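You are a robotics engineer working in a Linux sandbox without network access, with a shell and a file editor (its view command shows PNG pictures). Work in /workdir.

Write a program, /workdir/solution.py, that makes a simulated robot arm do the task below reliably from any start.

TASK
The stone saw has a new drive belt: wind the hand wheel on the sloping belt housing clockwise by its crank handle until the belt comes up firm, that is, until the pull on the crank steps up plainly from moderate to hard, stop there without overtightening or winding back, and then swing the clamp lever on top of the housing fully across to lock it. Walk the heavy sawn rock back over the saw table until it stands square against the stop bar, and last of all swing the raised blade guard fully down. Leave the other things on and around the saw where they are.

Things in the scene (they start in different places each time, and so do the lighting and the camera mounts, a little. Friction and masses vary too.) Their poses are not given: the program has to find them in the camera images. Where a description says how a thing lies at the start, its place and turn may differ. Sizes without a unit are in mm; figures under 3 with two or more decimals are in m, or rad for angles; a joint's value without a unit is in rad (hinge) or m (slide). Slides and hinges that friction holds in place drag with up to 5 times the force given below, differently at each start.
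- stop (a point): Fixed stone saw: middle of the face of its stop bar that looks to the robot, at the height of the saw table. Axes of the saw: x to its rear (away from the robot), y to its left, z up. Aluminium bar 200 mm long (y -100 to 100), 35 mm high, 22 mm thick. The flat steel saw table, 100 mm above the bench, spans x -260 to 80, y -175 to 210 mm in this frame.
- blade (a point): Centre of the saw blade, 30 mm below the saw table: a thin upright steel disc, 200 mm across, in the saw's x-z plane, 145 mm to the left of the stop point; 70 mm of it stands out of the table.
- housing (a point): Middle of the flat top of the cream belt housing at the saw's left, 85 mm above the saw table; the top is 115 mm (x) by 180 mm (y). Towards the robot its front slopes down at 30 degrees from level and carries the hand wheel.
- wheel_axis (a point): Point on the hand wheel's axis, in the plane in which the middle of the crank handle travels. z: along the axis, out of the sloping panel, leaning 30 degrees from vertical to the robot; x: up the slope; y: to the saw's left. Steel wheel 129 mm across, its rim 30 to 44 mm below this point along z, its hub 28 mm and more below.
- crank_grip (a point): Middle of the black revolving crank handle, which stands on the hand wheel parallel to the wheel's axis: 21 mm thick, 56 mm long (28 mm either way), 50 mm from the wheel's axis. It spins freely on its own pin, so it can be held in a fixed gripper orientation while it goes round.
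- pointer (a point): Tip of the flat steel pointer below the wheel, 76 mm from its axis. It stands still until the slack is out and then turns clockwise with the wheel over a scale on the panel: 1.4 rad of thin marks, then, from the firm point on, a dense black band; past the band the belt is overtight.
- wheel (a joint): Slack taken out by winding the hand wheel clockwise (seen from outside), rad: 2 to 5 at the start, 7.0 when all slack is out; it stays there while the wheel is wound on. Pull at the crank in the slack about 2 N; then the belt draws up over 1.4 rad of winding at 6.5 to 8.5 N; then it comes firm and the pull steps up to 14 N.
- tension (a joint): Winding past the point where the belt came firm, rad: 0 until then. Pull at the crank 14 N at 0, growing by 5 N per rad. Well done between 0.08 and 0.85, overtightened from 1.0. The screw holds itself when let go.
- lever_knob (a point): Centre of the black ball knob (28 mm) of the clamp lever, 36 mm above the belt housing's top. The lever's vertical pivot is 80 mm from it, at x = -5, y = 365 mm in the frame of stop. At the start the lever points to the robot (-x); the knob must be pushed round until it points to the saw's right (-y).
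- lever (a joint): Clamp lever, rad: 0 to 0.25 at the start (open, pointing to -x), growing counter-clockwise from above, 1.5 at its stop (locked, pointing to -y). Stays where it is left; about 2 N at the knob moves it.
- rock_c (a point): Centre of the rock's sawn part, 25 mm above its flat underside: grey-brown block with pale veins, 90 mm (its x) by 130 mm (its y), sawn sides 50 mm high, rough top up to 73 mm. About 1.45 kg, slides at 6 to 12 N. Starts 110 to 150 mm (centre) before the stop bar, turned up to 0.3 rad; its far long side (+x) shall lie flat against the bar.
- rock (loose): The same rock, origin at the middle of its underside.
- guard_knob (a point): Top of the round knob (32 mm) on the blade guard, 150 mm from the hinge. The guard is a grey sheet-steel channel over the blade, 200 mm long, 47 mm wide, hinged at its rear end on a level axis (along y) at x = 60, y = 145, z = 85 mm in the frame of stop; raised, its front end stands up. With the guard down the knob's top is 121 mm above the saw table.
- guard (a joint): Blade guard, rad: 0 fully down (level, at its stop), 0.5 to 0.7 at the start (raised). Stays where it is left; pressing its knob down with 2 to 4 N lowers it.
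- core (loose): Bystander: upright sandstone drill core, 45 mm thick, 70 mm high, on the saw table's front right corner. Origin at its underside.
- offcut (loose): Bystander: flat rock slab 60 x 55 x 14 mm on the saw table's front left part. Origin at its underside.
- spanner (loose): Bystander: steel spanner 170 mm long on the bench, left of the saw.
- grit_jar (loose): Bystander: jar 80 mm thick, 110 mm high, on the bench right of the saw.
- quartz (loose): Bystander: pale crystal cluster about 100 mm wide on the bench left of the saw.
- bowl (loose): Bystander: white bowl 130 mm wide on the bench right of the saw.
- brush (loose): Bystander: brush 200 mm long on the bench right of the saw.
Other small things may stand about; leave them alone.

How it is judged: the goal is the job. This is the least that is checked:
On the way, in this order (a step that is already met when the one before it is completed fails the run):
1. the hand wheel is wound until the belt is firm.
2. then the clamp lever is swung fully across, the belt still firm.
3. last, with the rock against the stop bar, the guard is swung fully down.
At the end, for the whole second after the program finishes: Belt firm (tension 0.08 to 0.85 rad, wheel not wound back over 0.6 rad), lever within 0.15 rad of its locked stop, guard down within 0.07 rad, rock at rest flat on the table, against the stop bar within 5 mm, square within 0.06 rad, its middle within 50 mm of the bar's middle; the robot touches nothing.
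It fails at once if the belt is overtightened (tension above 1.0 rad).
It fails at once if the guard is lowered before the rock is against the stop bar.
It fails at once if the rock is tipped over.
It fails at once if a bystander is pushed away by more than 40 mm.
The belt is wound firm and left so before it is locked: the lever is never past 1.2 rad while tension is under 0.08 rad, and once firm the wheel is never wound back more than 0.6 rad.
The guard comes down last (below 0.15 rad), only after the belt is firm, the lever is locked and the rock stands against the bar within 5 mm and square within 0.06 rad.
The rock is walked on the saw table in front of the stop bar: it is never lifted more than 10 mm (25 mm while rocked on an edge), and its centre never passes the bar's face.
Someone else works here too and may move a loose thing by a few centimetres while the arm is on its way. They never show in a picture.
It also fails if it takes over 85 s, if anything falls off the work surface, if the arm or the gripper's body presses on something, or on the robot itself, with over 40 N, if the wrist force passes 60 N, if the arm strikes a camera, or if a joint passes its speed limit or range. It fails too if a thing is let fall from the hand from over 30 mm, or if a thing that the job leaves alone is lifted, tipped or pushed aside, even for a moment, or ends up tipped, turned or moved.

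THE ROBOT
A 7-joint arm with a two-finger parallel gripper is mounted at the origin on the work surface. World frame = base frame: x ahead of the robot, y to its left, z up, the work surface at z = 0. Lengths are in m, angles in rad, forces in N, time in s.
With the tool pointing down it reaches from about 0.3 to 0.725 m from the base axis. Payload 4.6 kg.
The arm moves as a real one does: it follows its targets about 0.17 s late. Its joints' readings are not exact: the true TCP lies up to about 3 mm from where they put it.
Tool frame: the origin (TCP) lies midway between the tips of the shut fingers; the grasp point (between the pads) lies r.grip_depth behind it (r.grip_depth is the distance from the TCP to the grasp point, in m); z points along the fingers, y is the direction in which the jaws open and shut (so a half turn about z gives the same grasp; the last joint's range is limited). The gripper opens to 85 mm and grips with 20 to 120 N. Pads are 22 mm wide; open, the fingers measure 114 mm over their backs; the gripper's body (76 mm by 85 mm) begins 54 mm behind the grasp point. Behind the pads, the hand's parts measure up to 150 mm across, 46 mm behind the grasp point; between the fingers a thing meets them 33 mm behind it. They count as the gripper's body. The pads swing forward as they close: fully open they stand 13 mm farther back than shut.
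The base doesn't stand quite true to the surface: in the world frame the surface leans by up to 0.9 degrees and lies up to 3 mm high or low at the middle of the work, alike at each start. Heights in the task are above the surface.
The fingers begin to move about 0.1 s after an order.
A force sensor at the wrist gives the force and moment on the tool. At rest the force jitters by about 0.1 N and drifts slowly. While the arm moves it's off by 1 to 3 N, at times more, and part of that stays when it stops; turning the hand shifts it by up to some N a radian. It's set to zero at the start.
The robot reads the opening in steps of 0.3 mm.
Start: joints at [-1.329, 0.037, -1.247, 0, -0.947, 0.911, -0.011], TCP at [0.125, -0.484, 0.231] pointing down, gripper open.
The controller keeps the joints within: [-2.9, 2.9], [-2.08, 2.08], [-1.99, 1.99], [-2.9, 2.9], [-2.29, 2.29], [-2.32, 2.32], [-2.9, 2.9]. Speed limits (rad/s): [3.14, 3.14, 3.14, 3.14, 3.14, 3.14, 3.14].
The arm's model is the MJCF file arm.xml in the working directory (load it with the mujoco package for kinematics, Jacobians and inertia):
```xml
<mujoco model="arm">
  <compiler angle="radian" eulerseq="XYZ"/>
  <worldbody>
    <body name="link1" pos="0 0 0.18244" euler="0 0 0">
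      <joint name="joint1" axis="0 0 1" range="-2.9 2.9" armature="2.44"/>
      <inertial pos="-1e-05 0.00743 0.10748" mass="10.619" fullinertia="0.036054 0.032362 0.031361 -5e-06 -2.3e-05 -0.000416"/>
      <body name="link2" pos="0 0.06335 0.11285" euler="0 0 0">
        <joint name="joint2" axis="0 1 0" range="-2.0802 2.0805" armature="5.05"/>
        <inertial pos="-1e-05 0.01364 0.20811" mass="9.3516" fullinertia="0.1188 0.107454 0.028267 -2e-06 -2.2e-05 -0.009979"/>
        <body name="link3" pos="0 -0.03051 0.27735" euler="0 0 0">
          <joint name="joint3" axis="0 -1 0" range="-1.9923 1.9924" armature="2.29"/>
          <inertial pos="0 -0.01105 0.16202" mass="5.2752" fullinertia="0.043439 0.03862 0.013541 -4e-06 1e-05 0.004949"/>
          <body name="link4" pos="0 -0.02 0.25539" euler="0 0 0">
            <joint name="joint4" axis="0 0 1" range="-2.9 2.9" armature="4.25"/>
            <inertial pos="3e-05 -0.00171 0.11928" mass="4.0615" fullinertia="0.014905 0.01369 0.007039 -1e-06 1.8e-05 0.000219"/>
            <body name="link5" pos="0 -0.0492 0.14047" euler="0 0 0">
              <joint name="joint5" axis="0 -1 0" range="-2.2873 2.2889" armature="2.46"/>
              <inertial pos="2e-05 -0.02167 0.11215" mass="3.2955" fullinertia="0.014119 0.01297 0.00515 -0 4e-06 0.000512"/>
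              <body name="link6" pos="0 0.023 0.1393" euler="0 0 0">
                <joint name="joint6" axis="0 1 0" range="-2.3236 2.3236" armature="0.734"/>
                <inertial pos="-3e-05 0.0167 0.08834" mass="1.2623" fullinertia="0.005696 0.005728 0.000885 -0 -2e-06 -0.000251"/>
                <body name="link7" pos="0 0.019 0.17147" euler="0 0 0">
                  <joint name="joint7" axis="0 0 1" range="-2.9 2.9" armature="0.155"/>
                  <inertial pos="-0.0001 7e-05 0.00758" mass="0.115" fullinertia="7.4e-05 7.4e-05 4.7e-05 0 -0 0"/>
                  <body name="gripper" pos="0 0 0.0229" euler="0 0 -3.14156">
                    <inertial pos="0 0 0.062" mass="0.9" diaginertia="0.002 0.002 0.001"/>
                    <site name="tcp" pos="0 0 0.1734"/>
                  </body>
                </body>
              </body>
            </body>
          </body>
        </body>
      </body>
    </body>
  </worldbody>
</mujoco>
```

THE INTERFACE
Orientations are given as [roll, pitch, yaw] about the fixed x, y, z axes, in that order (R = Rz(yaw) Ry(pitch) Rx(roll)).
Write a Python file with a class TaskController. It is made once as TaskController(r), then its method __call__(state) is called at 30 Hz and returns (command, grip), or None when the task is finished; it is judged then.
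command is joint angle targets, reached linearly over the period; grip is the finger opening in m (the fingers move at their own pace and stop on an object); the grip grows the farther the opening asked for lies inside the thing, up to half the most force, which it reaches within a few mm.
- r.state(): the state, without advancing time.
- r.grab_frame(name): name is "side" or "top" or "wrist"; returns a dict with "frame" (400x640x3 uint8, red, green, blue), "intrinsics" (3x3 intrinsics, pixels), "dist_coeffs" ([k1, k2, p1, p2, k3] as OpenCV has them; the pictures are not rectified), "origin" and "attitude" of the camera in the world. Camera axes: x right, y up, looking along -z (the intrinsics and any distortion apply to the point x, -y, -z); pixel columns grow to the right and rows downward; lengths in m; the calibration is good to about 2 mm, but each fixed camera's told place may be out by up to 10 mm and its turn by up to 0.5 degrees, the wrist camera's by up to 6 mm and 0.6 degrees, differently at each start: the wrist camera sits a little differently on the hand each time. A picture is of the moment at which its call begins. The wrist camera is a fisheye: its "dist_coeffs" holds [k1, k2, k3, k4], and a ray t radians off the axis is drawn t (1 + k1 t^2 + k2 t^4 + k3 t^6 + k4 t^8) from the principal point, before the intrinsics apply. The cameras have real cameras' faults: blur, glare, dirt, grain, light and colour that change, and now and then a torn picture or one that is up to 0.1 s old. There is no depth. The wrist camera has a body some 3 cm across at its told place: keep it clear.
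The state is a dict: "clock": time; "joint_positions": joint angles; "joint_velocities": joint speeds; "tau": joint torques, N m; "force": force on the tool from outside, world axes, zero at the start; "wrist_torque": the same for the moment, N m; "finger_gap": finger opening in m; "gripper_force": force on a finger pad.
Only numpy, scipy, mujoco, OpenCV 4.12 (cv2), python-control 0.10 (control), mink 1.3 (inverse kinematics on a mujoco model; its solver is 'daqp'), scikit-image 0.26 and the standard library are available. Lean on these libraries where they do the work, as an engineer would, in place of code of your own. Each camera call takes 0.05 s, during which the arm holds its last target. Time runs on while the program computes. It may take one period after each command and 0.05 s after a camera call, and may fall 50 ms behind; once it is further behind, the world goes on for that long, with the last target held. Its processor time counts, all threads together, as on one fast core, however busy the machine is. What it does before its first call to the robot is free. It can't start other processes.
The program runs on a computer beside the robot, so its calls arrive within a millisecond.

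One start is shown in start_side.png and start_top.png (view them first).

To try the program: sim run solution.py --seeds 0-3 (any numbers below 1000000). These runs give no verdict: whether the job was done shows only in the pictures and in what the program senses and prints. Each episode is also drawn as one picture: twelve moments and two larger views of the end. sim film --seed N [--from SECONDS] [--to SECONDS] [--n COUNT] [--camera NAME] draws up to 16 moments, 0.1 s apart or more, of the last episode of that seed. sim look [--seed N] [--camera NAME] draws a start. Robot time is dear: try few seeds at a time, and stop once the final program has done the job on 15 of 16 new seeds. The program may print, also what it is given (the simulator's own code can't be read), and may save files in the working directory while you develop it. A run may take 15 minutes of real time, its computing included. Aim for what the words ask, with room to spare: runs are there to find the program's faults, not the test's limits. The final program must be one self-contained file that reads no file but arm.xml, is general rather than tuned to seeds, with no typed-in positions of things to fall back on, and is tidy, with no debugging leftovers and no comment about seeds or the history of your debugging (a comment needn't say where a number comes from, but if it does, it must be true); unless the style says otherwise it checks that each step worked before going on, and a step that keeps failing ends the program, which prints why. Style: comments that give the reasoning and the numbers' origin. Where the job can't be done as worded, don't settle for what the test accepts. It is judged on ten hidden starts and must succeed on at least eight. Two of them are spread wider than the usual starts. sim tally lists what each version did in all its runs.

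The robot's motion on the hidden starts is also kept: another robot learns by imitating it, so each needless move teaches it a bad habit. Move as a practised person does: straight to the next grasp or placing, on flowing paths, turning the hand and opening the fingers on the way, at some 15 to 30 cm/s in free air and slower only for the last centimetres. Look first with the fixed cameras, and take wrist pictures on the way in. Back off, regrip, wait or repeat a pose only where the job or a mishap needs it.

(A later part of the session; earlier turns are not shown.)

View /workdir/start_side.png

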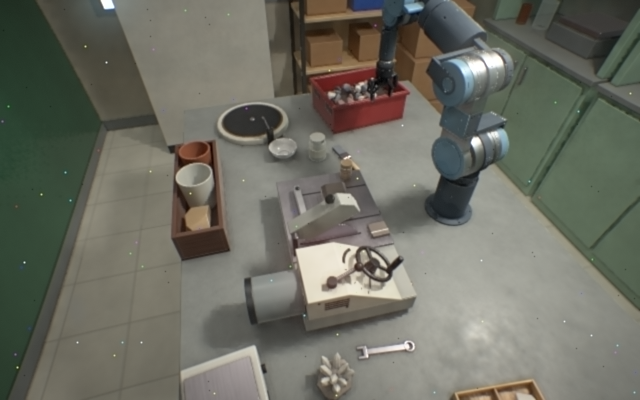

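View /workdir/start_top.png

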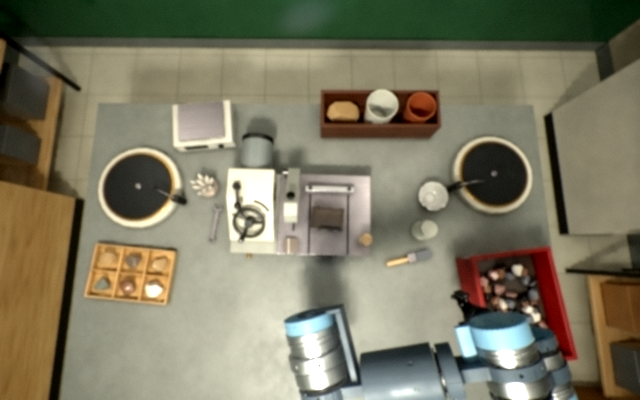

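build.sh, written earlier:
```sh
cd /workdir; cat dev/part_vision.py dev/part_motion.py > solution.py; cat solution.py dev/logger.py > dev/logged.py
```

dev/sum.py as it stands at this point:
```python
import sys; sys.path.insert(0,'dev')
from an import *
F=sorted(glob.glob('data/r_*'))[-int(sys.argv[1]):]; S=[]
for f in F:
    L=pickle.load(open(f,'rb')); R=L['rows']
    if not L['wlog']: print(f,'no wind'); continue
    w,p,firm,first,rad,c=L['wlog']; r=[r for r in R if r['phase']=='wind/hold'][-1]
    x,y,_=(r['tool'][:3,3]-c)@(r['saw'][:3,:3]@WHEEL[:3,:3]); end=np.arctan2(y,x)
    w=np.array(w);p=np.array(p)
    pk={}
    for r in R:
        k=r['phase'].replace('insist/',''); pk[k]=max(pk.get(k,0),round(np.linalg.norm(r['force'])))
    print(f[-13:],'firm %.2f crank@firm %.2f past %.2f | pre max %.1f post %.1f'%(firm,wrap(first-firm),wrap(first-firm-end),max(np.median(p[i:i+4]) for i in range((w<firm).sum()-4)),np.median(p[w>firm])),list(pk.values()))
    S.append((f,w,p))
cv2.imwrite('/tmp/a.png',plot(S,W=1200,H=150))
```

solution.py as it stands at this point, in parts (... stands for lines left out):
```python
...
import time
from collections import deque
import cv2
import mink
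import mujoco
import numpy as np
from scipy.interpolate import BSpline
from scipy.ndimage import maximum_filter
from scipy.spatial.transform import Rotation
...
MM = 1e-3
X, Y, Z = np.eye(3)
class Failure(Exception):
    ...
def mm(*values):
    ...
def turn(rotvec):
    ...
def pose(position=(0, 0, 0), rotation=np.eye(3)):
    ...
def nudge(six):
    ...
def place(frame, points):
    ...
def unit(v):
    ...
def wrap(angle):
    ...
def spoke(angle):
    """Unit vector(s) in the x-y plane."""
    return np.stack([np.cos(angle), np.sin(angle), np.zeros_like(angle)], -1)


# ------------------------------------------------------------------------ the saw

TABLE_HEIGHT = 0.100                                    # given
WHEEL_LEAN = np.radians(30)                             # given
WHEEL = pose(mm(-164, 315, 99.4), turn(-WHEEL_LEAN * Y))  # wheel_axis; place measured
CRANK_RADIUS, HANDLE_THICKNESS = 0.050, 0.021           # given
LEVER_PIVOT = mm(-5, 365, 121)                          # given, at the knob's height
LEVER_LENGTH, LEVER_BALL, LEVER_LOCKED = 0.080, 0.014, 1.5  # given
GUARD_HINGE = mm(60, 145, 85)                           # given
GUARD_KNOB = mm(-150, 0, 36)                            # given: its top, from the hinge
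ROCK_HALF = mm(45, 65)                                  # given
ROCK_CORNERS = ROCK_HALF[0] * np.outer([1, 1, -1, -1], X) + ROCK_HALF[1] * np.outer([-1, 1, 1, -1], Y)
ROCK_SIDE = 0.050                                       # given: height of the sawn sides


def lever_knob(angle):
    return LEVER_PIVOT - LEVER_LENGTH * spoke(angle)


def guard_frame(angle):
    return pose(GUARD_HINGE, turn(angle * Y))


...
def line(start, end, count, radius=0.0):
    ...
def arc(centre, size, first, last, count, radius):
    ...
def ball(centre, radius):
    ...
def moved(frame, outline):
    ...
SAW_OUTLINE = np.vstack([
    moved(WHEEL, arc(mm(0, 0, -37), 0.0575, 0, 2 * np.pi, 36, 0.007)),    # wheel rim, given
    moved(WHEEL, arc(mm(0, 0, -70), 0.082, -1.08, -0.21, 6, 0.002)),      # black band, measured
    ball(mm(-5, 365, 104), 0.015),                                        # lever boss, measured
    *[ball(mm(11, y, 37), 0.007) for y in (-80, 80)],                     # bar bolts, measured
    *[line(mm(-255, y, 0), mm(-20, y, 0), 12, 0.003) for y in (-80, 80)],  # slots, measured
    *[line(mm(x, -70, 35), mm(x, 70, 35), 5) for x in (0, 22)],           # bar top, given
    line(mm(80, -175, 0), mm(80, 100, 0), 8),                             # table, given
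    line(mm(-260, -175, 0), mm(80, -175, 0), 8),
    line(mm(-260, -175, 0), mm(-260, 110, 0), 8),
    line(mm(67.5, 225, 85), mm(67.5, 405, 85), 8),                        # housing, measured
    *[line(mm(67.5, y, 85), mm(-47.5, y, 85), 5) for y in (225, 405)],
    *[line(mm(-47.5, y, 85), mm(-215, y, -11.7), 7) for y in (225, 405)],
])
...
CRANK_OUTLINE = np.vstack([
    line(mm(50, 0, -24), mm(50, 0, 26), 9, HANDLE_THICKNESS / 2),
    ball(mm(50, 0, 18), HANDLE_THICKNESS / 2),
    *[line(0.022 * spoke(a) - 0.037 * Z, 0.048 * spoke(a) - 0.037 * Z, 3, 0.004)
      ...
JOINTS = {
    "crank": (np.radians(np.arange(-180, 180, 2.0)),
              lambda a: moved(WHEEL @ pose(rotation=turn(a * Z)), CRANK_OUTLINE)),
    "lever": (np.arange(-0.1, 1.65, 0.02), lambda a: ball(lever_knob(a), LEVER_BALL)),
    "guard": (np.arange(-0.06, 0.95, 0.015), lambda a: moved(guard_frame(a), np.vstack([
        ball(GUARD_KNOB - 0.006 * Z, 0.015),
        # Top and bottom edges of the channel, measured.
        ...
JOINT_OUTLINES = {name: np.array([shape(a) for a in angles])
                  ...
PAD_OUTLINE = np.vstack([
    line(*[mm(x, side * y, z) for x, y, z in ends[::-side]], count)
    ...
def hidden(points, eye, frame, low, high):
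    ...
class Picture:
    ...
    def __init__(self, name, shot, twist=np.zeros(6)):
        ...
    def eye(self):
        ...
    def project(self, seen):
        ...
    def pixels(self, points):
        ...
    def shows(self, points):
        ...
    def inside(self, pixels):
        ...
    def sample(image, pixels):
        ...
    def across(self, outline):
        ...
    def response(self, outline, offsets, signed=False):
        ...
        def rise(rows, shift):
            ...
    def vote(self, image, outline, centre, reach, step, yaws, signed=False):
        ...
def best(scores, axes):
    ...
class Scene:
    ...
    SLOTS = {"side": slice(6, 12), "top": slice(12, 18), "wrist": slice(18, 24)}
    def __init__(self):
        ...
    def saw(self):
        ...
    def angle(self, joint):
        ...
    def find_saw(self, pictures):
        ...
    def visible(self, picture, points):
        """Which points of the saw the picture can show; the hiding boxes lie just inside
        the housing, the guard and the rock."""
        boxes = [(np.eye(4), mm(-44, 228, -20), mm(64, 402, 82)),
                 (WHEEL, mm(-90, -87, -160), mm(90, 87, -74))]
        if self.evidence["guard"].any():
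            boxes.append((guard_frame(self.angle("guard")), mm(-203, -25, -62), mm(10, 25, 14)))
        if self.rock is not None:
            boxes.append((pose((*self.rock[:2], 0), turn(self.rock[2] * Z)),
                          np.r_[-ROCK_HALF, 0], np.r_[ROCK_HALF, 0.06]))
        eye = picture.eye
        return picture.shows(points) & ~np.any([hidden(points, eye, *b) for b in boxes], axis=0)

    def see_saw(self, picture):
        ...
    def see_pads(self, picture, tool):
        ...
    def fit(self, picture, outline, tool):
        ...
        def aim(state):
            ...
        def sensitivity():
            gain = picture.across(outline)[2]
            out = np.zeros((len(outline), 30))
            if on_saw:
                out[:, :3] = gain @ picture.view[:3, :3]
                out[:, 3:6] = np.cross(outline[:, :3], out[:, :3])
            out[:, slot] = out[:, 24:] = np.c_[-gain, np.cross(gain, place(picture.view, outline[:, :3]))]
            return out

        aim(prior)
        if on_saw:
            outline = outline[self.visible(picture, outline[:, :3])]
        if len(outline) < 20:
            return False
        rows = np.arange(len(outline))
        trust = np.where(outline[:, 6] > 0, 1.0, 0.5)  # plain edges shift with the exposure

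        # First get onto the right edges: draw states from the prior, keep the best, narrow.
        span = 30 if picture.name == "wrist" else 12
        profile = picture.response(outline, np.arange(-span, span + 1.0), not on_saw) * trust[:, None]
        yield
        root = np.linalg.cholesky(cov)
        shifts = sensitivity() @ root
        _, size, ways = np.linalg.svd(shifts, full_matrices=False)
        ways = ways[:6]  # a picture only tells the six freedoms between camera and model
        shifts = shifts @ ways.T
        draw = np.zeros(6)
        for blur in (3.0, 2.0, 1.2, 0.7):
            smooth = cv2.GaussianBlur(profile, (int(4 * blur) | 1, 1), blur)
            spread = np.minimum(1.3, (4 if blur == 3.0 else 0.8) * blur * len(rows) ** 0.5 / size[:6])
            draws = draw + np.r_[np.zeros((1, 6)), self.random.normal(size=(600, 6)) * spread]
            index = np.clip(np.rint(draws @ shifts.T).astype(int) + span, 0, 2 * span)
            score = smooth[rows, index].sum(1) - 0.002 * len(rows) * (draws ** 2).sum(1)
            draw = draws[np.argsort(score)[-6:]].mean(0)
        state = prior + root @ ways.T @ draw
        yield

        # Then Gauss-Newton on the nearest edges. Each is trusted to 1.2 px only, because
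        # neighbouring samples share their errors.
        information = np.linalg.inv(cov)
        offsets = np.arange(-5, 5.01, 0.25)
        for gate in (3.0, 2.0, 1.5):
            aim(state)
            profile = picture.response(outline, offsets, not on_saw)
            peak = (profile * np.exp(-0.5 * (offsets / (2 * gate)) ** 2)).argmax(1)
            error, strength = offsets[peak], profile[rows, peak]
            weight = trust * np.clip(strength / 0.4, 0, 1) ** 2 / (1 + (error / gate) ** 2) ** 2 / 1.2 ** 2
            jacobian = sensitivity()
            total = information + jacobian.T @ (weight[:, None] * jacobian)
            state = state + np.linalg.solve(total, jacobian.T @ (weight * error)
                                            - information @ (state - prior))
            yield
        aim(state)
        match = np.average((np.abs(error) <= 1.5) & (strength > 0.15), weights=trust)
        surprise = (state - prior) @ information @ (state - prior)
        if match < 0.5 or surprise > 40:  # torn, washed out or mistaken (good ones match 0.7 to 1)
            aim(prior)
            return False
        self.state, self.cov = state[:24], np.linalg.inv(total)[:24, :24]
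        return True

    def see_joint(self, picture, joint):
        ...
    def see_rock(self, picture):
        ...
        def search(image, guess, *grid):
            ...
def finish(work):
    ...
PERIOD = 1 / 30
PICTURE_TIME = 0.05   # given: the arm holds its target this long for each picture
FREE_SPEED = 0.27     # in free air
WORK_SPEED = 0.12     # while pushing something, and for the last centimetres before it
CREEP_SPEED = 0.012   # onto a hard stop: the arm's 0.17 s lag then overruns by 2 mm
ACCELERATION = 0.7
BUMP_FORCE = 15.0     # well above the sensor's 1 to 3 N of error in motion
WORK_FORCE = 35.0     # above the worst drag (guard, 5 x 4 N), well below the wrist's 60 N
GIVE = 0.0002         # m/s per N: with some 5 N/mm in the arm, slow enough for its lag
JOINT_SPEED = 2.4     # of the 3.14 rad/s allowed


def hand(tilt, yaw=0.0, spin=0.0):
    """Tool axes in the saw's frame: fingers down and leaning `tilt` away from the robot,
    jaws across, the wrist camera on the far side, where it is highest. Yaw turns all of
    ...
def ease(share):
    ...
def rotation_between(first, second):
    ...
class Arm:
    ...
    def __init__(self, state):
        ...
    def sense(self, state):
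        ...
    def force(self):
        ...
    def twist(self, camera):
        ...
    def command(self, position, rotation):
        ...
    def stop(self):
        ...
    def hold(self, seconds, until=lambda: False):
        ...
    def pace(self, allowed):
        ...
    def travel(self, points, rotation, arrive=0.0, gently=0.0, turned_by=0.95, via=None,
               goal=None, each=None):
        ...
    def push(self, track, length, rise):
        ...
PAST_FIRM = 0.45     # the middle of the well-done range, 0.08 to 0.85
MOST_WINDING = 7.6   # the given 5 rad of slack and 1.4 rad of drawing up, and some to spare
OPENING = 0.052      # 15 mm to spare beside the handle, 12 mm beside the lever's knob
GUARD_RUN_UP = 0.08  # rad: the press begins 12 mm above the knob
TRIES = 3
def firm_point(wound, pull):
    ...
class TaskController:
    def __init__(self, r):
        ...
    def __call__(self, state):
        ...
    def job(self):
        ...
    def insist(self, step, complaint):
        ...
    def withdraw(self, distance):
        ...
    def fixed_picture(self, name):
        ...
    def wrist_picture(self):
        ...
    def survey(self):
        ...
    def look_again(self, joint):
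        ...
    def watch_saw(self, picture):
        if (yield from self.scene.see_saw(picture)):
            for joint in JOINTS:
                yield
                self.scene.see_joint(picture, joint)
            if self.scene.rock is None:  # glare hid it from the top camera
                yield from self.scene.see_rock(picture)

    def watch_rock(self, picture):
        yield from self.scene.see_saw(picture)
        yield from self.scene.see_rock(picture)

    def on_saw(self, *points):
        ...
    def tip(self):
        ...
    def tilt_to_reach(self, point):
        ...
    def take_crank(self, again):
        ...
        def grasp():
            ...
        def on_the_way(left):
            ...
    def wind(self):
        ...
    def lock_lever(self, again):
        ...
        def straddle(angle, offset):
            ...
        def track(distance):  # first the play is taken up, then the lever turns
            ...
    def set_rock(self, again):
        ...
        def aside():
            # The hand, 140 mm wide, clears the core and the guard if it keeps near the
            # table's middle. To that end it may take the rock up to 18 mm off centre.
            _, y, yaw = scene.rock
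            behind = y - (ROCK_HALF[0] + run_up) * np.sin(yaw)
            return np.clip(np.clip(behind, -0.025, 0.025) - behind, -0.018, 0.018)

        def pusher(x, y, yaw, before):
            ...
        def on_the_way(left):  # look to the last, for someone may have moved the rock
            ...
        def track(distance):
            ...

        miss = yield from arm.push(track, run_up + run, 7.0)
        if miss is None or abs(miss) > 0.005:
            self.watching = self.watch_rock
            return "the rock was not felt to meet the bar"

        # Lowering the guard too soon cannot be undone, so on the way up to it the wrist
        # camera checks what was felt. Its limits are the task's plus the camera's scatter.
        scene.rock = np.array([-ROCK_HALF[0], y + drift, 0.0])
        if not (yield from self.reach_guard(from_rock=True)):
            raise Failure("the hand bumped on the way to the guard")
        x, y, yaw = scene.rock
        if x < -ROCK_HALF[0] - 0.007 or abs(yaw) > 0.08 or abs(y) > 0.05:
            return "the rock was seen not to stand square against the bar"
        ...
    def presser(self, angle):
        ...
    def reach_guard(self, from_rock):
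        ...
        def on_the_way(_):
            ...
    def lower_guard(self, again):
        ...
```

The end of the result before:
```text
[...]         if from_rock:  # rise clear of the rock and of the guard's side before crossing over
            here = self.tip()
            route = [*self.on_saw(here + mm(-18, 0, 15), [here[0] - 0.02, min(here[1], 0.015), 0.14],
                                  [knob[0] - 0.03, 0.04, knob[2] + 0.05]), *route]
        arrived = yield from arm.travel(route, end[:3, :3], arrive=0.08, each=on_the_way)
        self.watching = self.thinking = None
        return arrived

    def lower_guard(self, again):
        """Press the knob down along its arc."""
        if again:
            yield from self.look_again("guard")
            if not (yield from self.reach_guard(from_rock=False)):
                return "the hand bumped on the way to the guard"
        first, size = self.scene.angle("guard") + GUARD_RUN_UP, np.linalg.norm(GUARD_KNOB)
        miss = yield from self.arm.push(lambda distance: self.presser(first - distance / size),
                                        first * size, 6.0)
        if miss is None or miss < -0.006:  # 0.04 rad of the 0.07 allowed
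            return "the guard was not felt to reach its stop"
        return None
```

```bash
cd /workdir; python - <<'E'
def sub(s,a,b):
    assert s.count(a)==1,(s.count(a),a); return s.replace(a,b)
s=open('dev/part_motion.py').read()
s=sub(s,"""        yield from self.scene.see_saw(picture)
        yield from self.scene.see_rock(picture)
""","""        if (yield from self.scene.see_saw(picture)):
            yield from self.scene.see_rock(picture)
""")
s=sub(s,"The hand, 140 mm wide, clears the core and the guard if it keeps near the\n            # table's middle.","The hand, up to 150 mm wide, clears the core and the guard if it keeps near\n            # the table's middle.")
s=sub(s,"""        # camera checks what was felt. Its limits are the task's plus the camera's scatter.""","""        # camera checks what was felt; 2 mm and 0.02 rad are allowed for its own scatter.""")
s=sub(s,"with some 5 N/mm in the arm, slow enough for its lag","slow enough to stay stable against the arm's lag")
open('dev/part_motion.py','w').write(s)
s=open('dev/part_vision.py').read()
s=sub(s,"""the hiding boxes lie just inside
        the housing, the guard and the rock.""","""boxes stand in for the housing,
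        the guard and the rock, which may hide them.""")
s=sub(s," (good ones match 0.7 to 1)","")
s=sub(s,"""            out[:, slot] = out[:, 24:] = np.c_[-gain, np.cross(gain, place(picture.view, outline[:, :3]))]
""","""            seen = place(picture.view, outline[:, :3])
            out[:, slot] = out[:, 24:] = np.c_[-gain, np.cross(gain, seen)]
""")
s=sub(s,"""            weight = trust * np.clip(strength / 0.4, 0, 1) ** 2 / (1 + (error / gate) ** 2) ** 2 / 1.2 ** 2
""","""            weight = trust * (np.minimum(strength / 0.4, 1) / (1 + (error / gate) ** 2) / 1.2) ** 2
""")
i=s.index("TABLE_HEIGHT = 0.100"); j=s.index("\n\ndef lever_knob")
s=s[:i]+'''# All given, but for the place of the wheel's axis point, which is measured.
TABLE_HEIGHT = 0.100
WHEEL_LEAN = np.radians(30)
WHEEL = pose(mm(-164, 315, 99.4), turn(-WHEEL_LEAN * Y))
CRANK_RADIUS, HANDLE_THICKNESS = 0.050, 0.021
LEVER_PIVOT = mm(-5, 365, 121)  # at the height of the knob's centre
LEVER_LENGTH, LEVER_BALL, LEVER_LOCKED = 0.080, 0.014, 1.5
GUARD_HINGE = mm(60, 145, 85)
GUARD_KNOB = mm(-150, 0, 36)    # its top, from the hinge, with the guard down
ROCK_HALF = mm(45, 65)
ROCK_CORNERS = np.c_[ROCK_HALF * [[1, -1], [1, 1], [-1, 1], [-1, -1]], np.zeros(4)]
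ROCK_SIDE = 0.050               # height of the sawn sides
'''+s[j:]
open('dev/part_vision.py','w').write(s)
E
sh dev/build.sh; md5sum solution.py; sim run solution.py --seeds 100-107 | grep -v drawn
```

```text
1052620cc0e3fe72b5f844ba591b3309  solution.py
seed 100: ran (21.57 s, 0.31 s of it while the program computed)
  peaks (forces smoothed over 0.04 s; joint_speed as a share of its limit): {'wrist_N': 21.6, 'joint_speed': 0.53}
  printed:
    Done in 20.3 s.
seed 101: ran (21.22 s, 0.24 s of it while the program computed)
  peaks (forces smoothed over 0.04 s; joint_speed as a share of its limit): {'wrist_N': 24.73, 'joint_speed': 0.54}
  printed:
    Done in 19.9 s.
seed 102: ran (19.72 s, 0.12 s of it while the program computed)
  peaks (forces smoothed over 0.04 s; joint_speed as a share of its limit): {'wrist_N': 20.81, 'joint_speed': 0.53}
  printed:
    Done in 18.4 s.
seed 103: ran (22.22 s, 0.15 s of it while the program computed)
  peaks (forces smoothed over 0.04 s; joint_speed as a share of its limit): {'wrist_N': 24.3, 'joint_speed': 0.54}
  printed:
    Done in 20.9 s.
seed 104: ran (21.92 s, 0.27 s of it while the program computed)
  peaks (forces smoothed over 0.04 s; joint_speed as a share of its limit): {'wrist_N': 24.98, 'joint_speed': 0.53}
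  printed:
    Done in 20.6 s.
seed 105: ran (21.87 s, 0.24 s of it while the program computed)
  peaks (forces smoothed over 0.04 s; joint_speed as a share of its limit): {'wrist_N': 26.0, 'joint_speed': 0.53}
  printed:
    Done in 20.6 s.
seed 106: ran (22.69 s, 0.34 s of it while the program computed)
  peaks (forces smoothed over 0.04 s; joint_speed as a share of its limit): {'wrist_N': 19.12, 'joint_speed': 0.52}
  printed:
    Done in 21.4 s.
seed 107: ran (20.62 s, 0.2 s of it while the program computed)
  peaks (forces smoothed over 0.04 s; joint_speed as a share of its limit): {'wrist_N': 22.03, 'joint_speed': 0.53}
  printed:
    Done in 19.3 s.
8 run
```

```bash
cd /workdir; cat > dev/mont.py <<'E'
import sys,glob,cv2,numpy as np
T=[]
for s in range(int(sys.argv[1]),int(sys.argv[2])+1):
    im=cv2.imread(sorted(glob.glob(f'pics/film_*_{s}.png'))[-1])
    a=cv2.resize(im[725:1025,30:560],None,fx=1.25,fy=1.25,interpolation=cv2.INTER_CUBIC); b=cv2.resize(im[780:1010,760:1060],(300,230)); b=np.vstack([b,cv2.resize(im[60:205,0:300],(300,145))])
    t=np.hstack([a,b]); cv2.putText(t,str(s),(5,25),0,.8,(0,0,255),2); T.append(t)
cv2.imwrite('/tmp/a.png',np.vstack([np.hstack(T[i:i+2]) for i in range(0,len(T),2)]))
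E
python dev/mont.py 100 107
```

View /tmp/a.png

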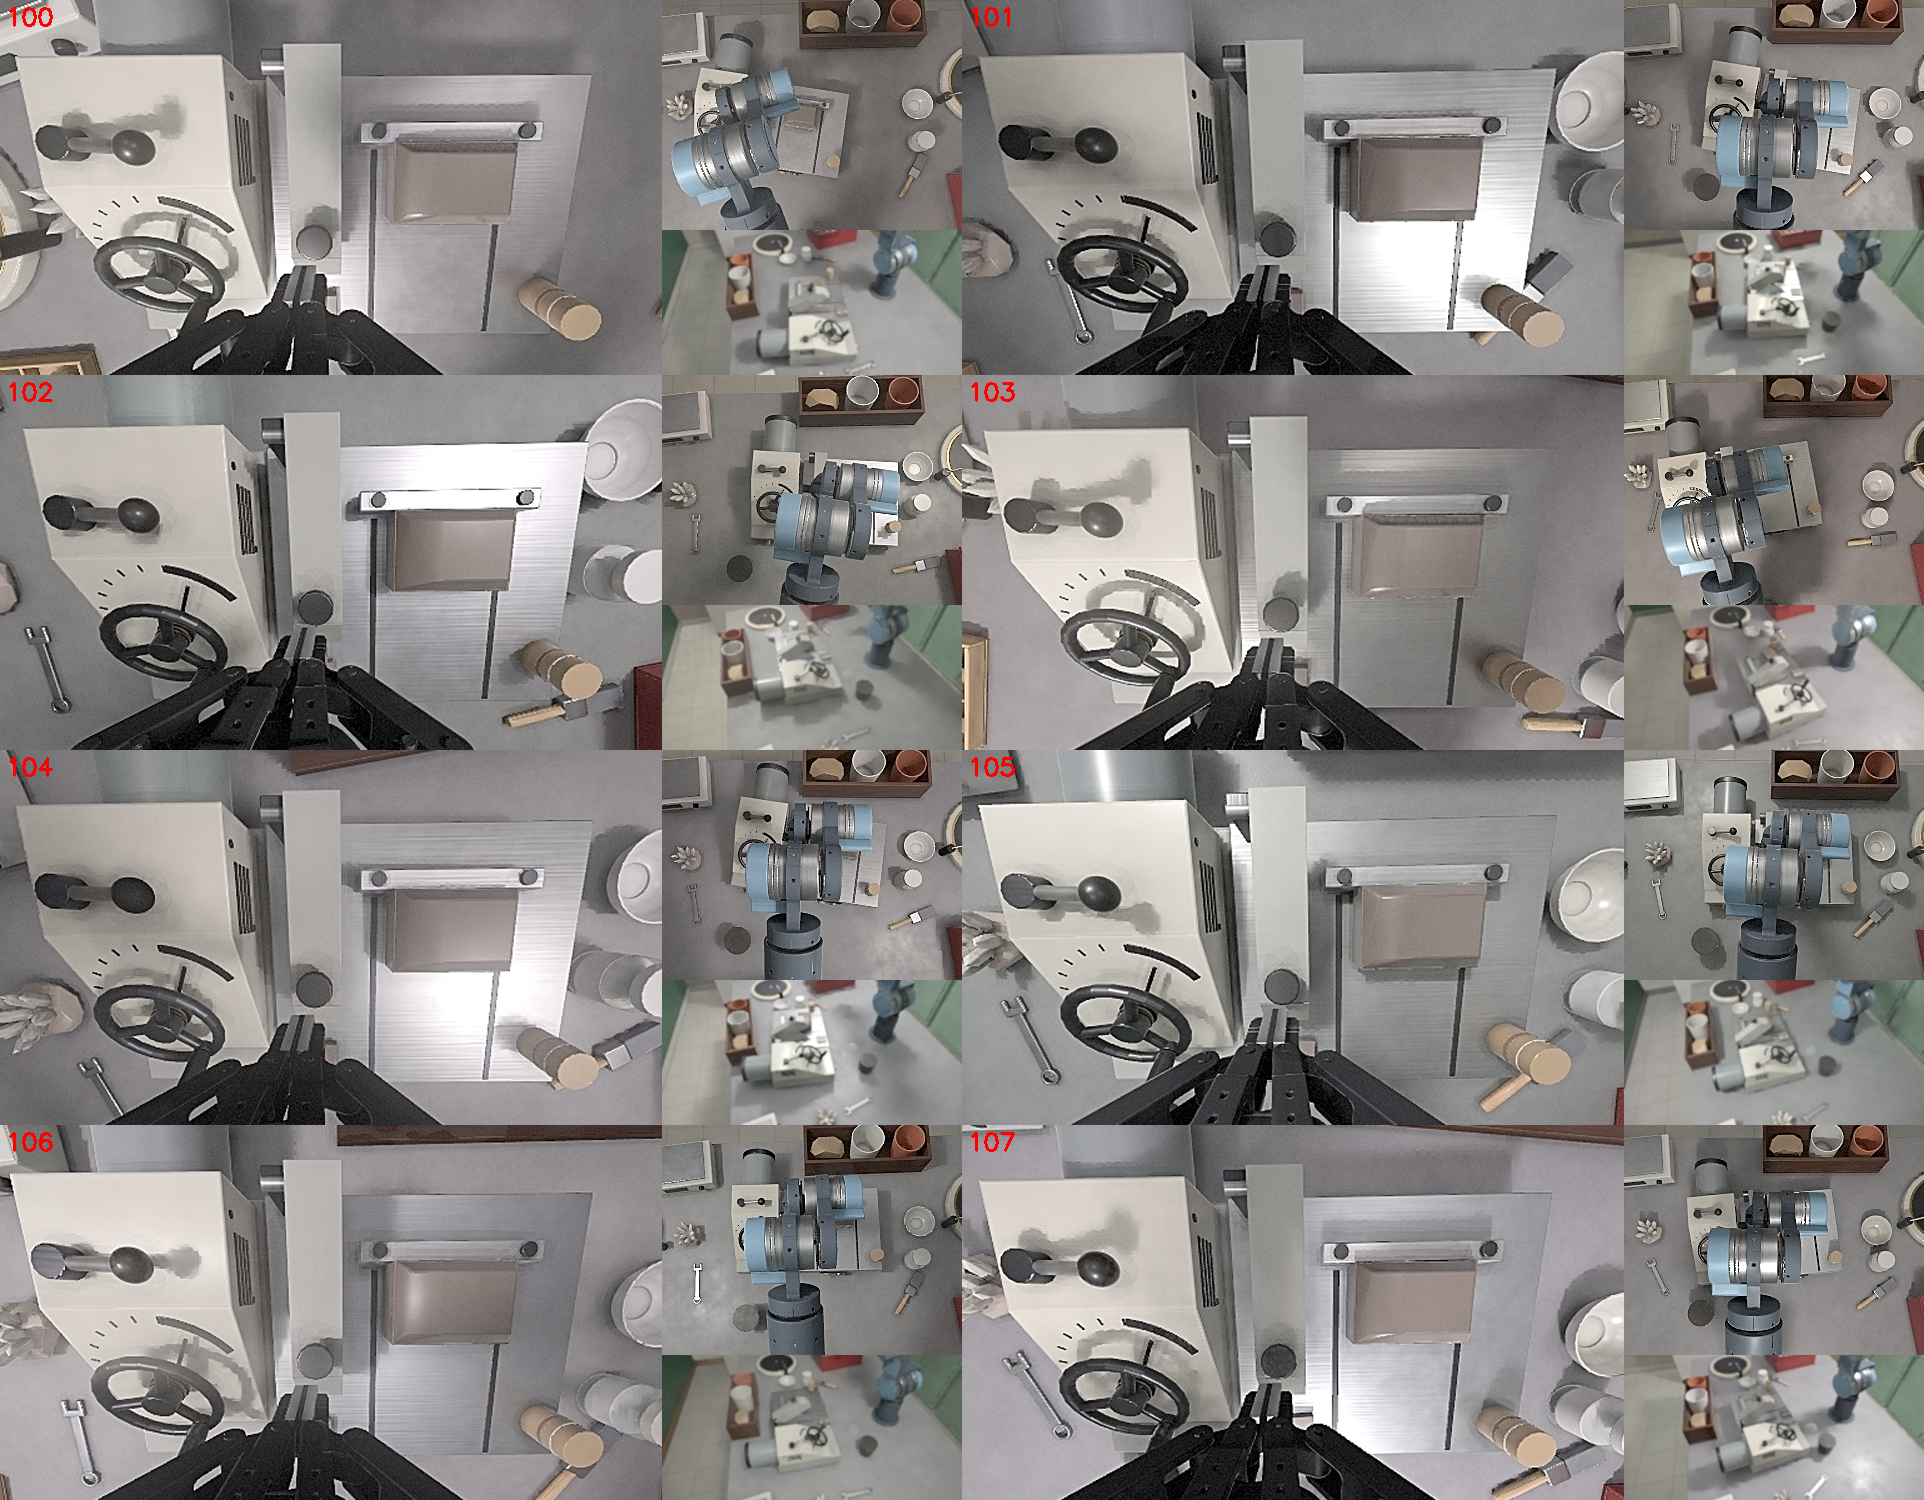

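```bash
cd /workdir; sim run solution.py --seeds 108-115 | grep -v -E "drawn|printed"; python dev/mont.py 108 115; md5sum solution.py; sim tally | tail -40
```

View /tmp/a.png

```text
seed 108: ran (22.47 s, 0.3 s of it while the program computed)
  peaks (forces smoothed over 0.04 s; joint_speed as a share of its limit): {'wrist_N': 20.45, 'joint_speed': 0.53}
    Done in 21.2 s.
seed 109: ran (20.9 s, 0.2 s of it while the program computed)
  peaks (forces smoothed over 0.04 s; joint_speed as a share of its limit): {'wrist_N': 20.78, 'joint_speed': 0.53}
    Done in 19.6 s.
seed 110: ran (21.94 s, 0.23 s of it while the program computed)
  peaks (forces smoothed over 0.04 s; joint_speed as a share of its limit): {'wrist_N': 21.34, 'joint_speed': 0.53}
    Done in 20.6 s.
seed 111: ran (20.74 s, 0.39 s of it while the program computed)
  peaks (forces smoothed over 0.04 s; joint_speed as a share of its limit): {'wrist_N': 22.48, 'joint_speed': 0.54}
    Done in 19.4 s.
seed 112: ran (22.37 s, 0.18 s of it while the program computed)
  peaks (forces smoothed over 0.04 s; joint_speed as a share of its limit): {'wrist_N': 23.31, 'joint_speed': 0.53}
    Done in 21.1 s.
seed 113: ran (21.03 s, 0.22 s of it while the program computed)
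  peaks (forces smoothed over 0.04 s; joint_speed as a share of its limit): {'wrist_N': 26.6, 'joint_speed': 0.55}
    Done in 19.7 s.
seed 114: ran (20.44 s, 0.19 s of it while the program computed)
  peaks (forces smoothed over 0.04 s; joint_speed as a share of its limit): {'wrist_N': 20.76, 'joint_speed': 0.52}
    Done in 19.1 s.
seed 115: ran (22.02 s, 0.45 s of it while the program computed)
  peaks (forces smoothed over 0.04 s; joint_speed as a share of its limit): {'wrist_N': 25.23, 'joint_speed': 0.52}
    Done in 20.7 s.
8 run
1052620cc0e3fe72b5f844ba591b3309  solution.py
version 1, dev/probe0.py: 12 runs, on seeds 0-11; peak wrist force 0 N, highest fall 0 mm, largest shift of a thing to be left alone 0 mm
version 2, dev/probe1.py: 1 runs, on seeds 0; peak wrist force 2 N, highest fall 0 mm, largest shift of a thing to be left alone 0 mm
version 3, dev/logged.py: 1 runs, on seeds 0; peak wrist force 32 N, highest fall 0 mm, largest shift of a thing to be left alone 0 mm
version 4, dev/logged.py: 1 runs, on seeds 0; peak wrist force 21 N, highest fall 0 mm, largest shift of a thing to be left alone 0 mm
version 5, dev/logged.py: 4 runs, on seeds 1-4; peak wrist force 26 N, highest fall 0 mm, largest shift of a thing to be left alone 0 mm
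version 6, dev/logged.py: 4 runs, on seeds 8-11; peak wrist force 23 N, highest fall 0 mm, largest shift of a thing to be left alone 0 mm
version 7, dev/faults.py: 1 runs, on seeds 5; peak wrist force 16 N, highest fall 0 mm, largest shift of a thing to be left alone 0 mm
version 8, solution.py as it stands: 16 runs, on seeds 100-115; peak wrist force 27 N, highest fall 0 mm, largest shift of a thing to be left alone 0 mm
```

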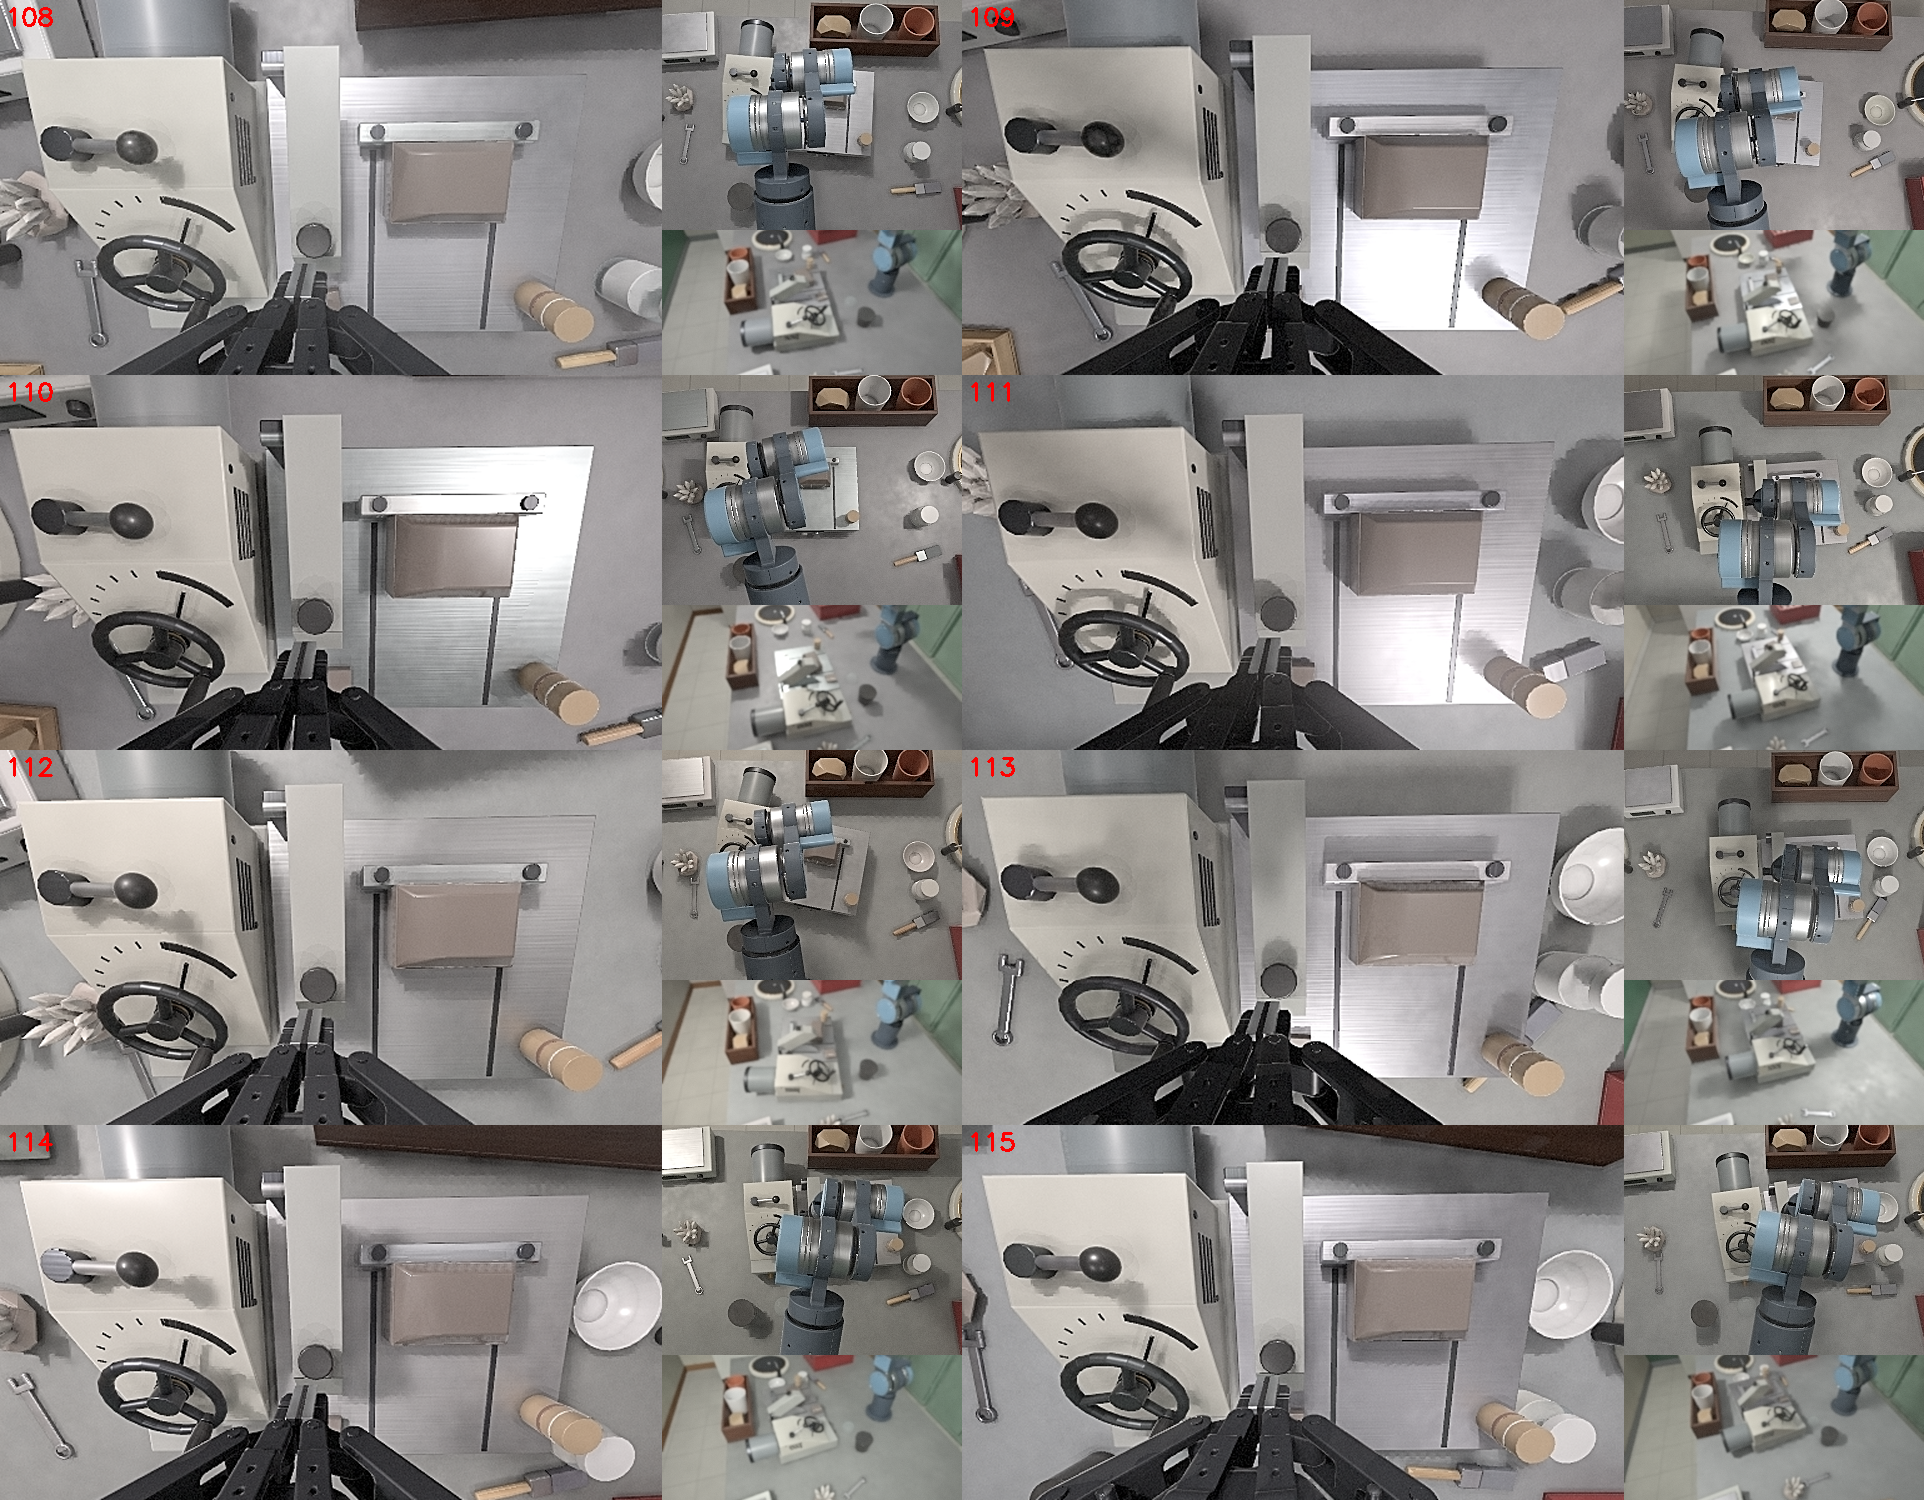

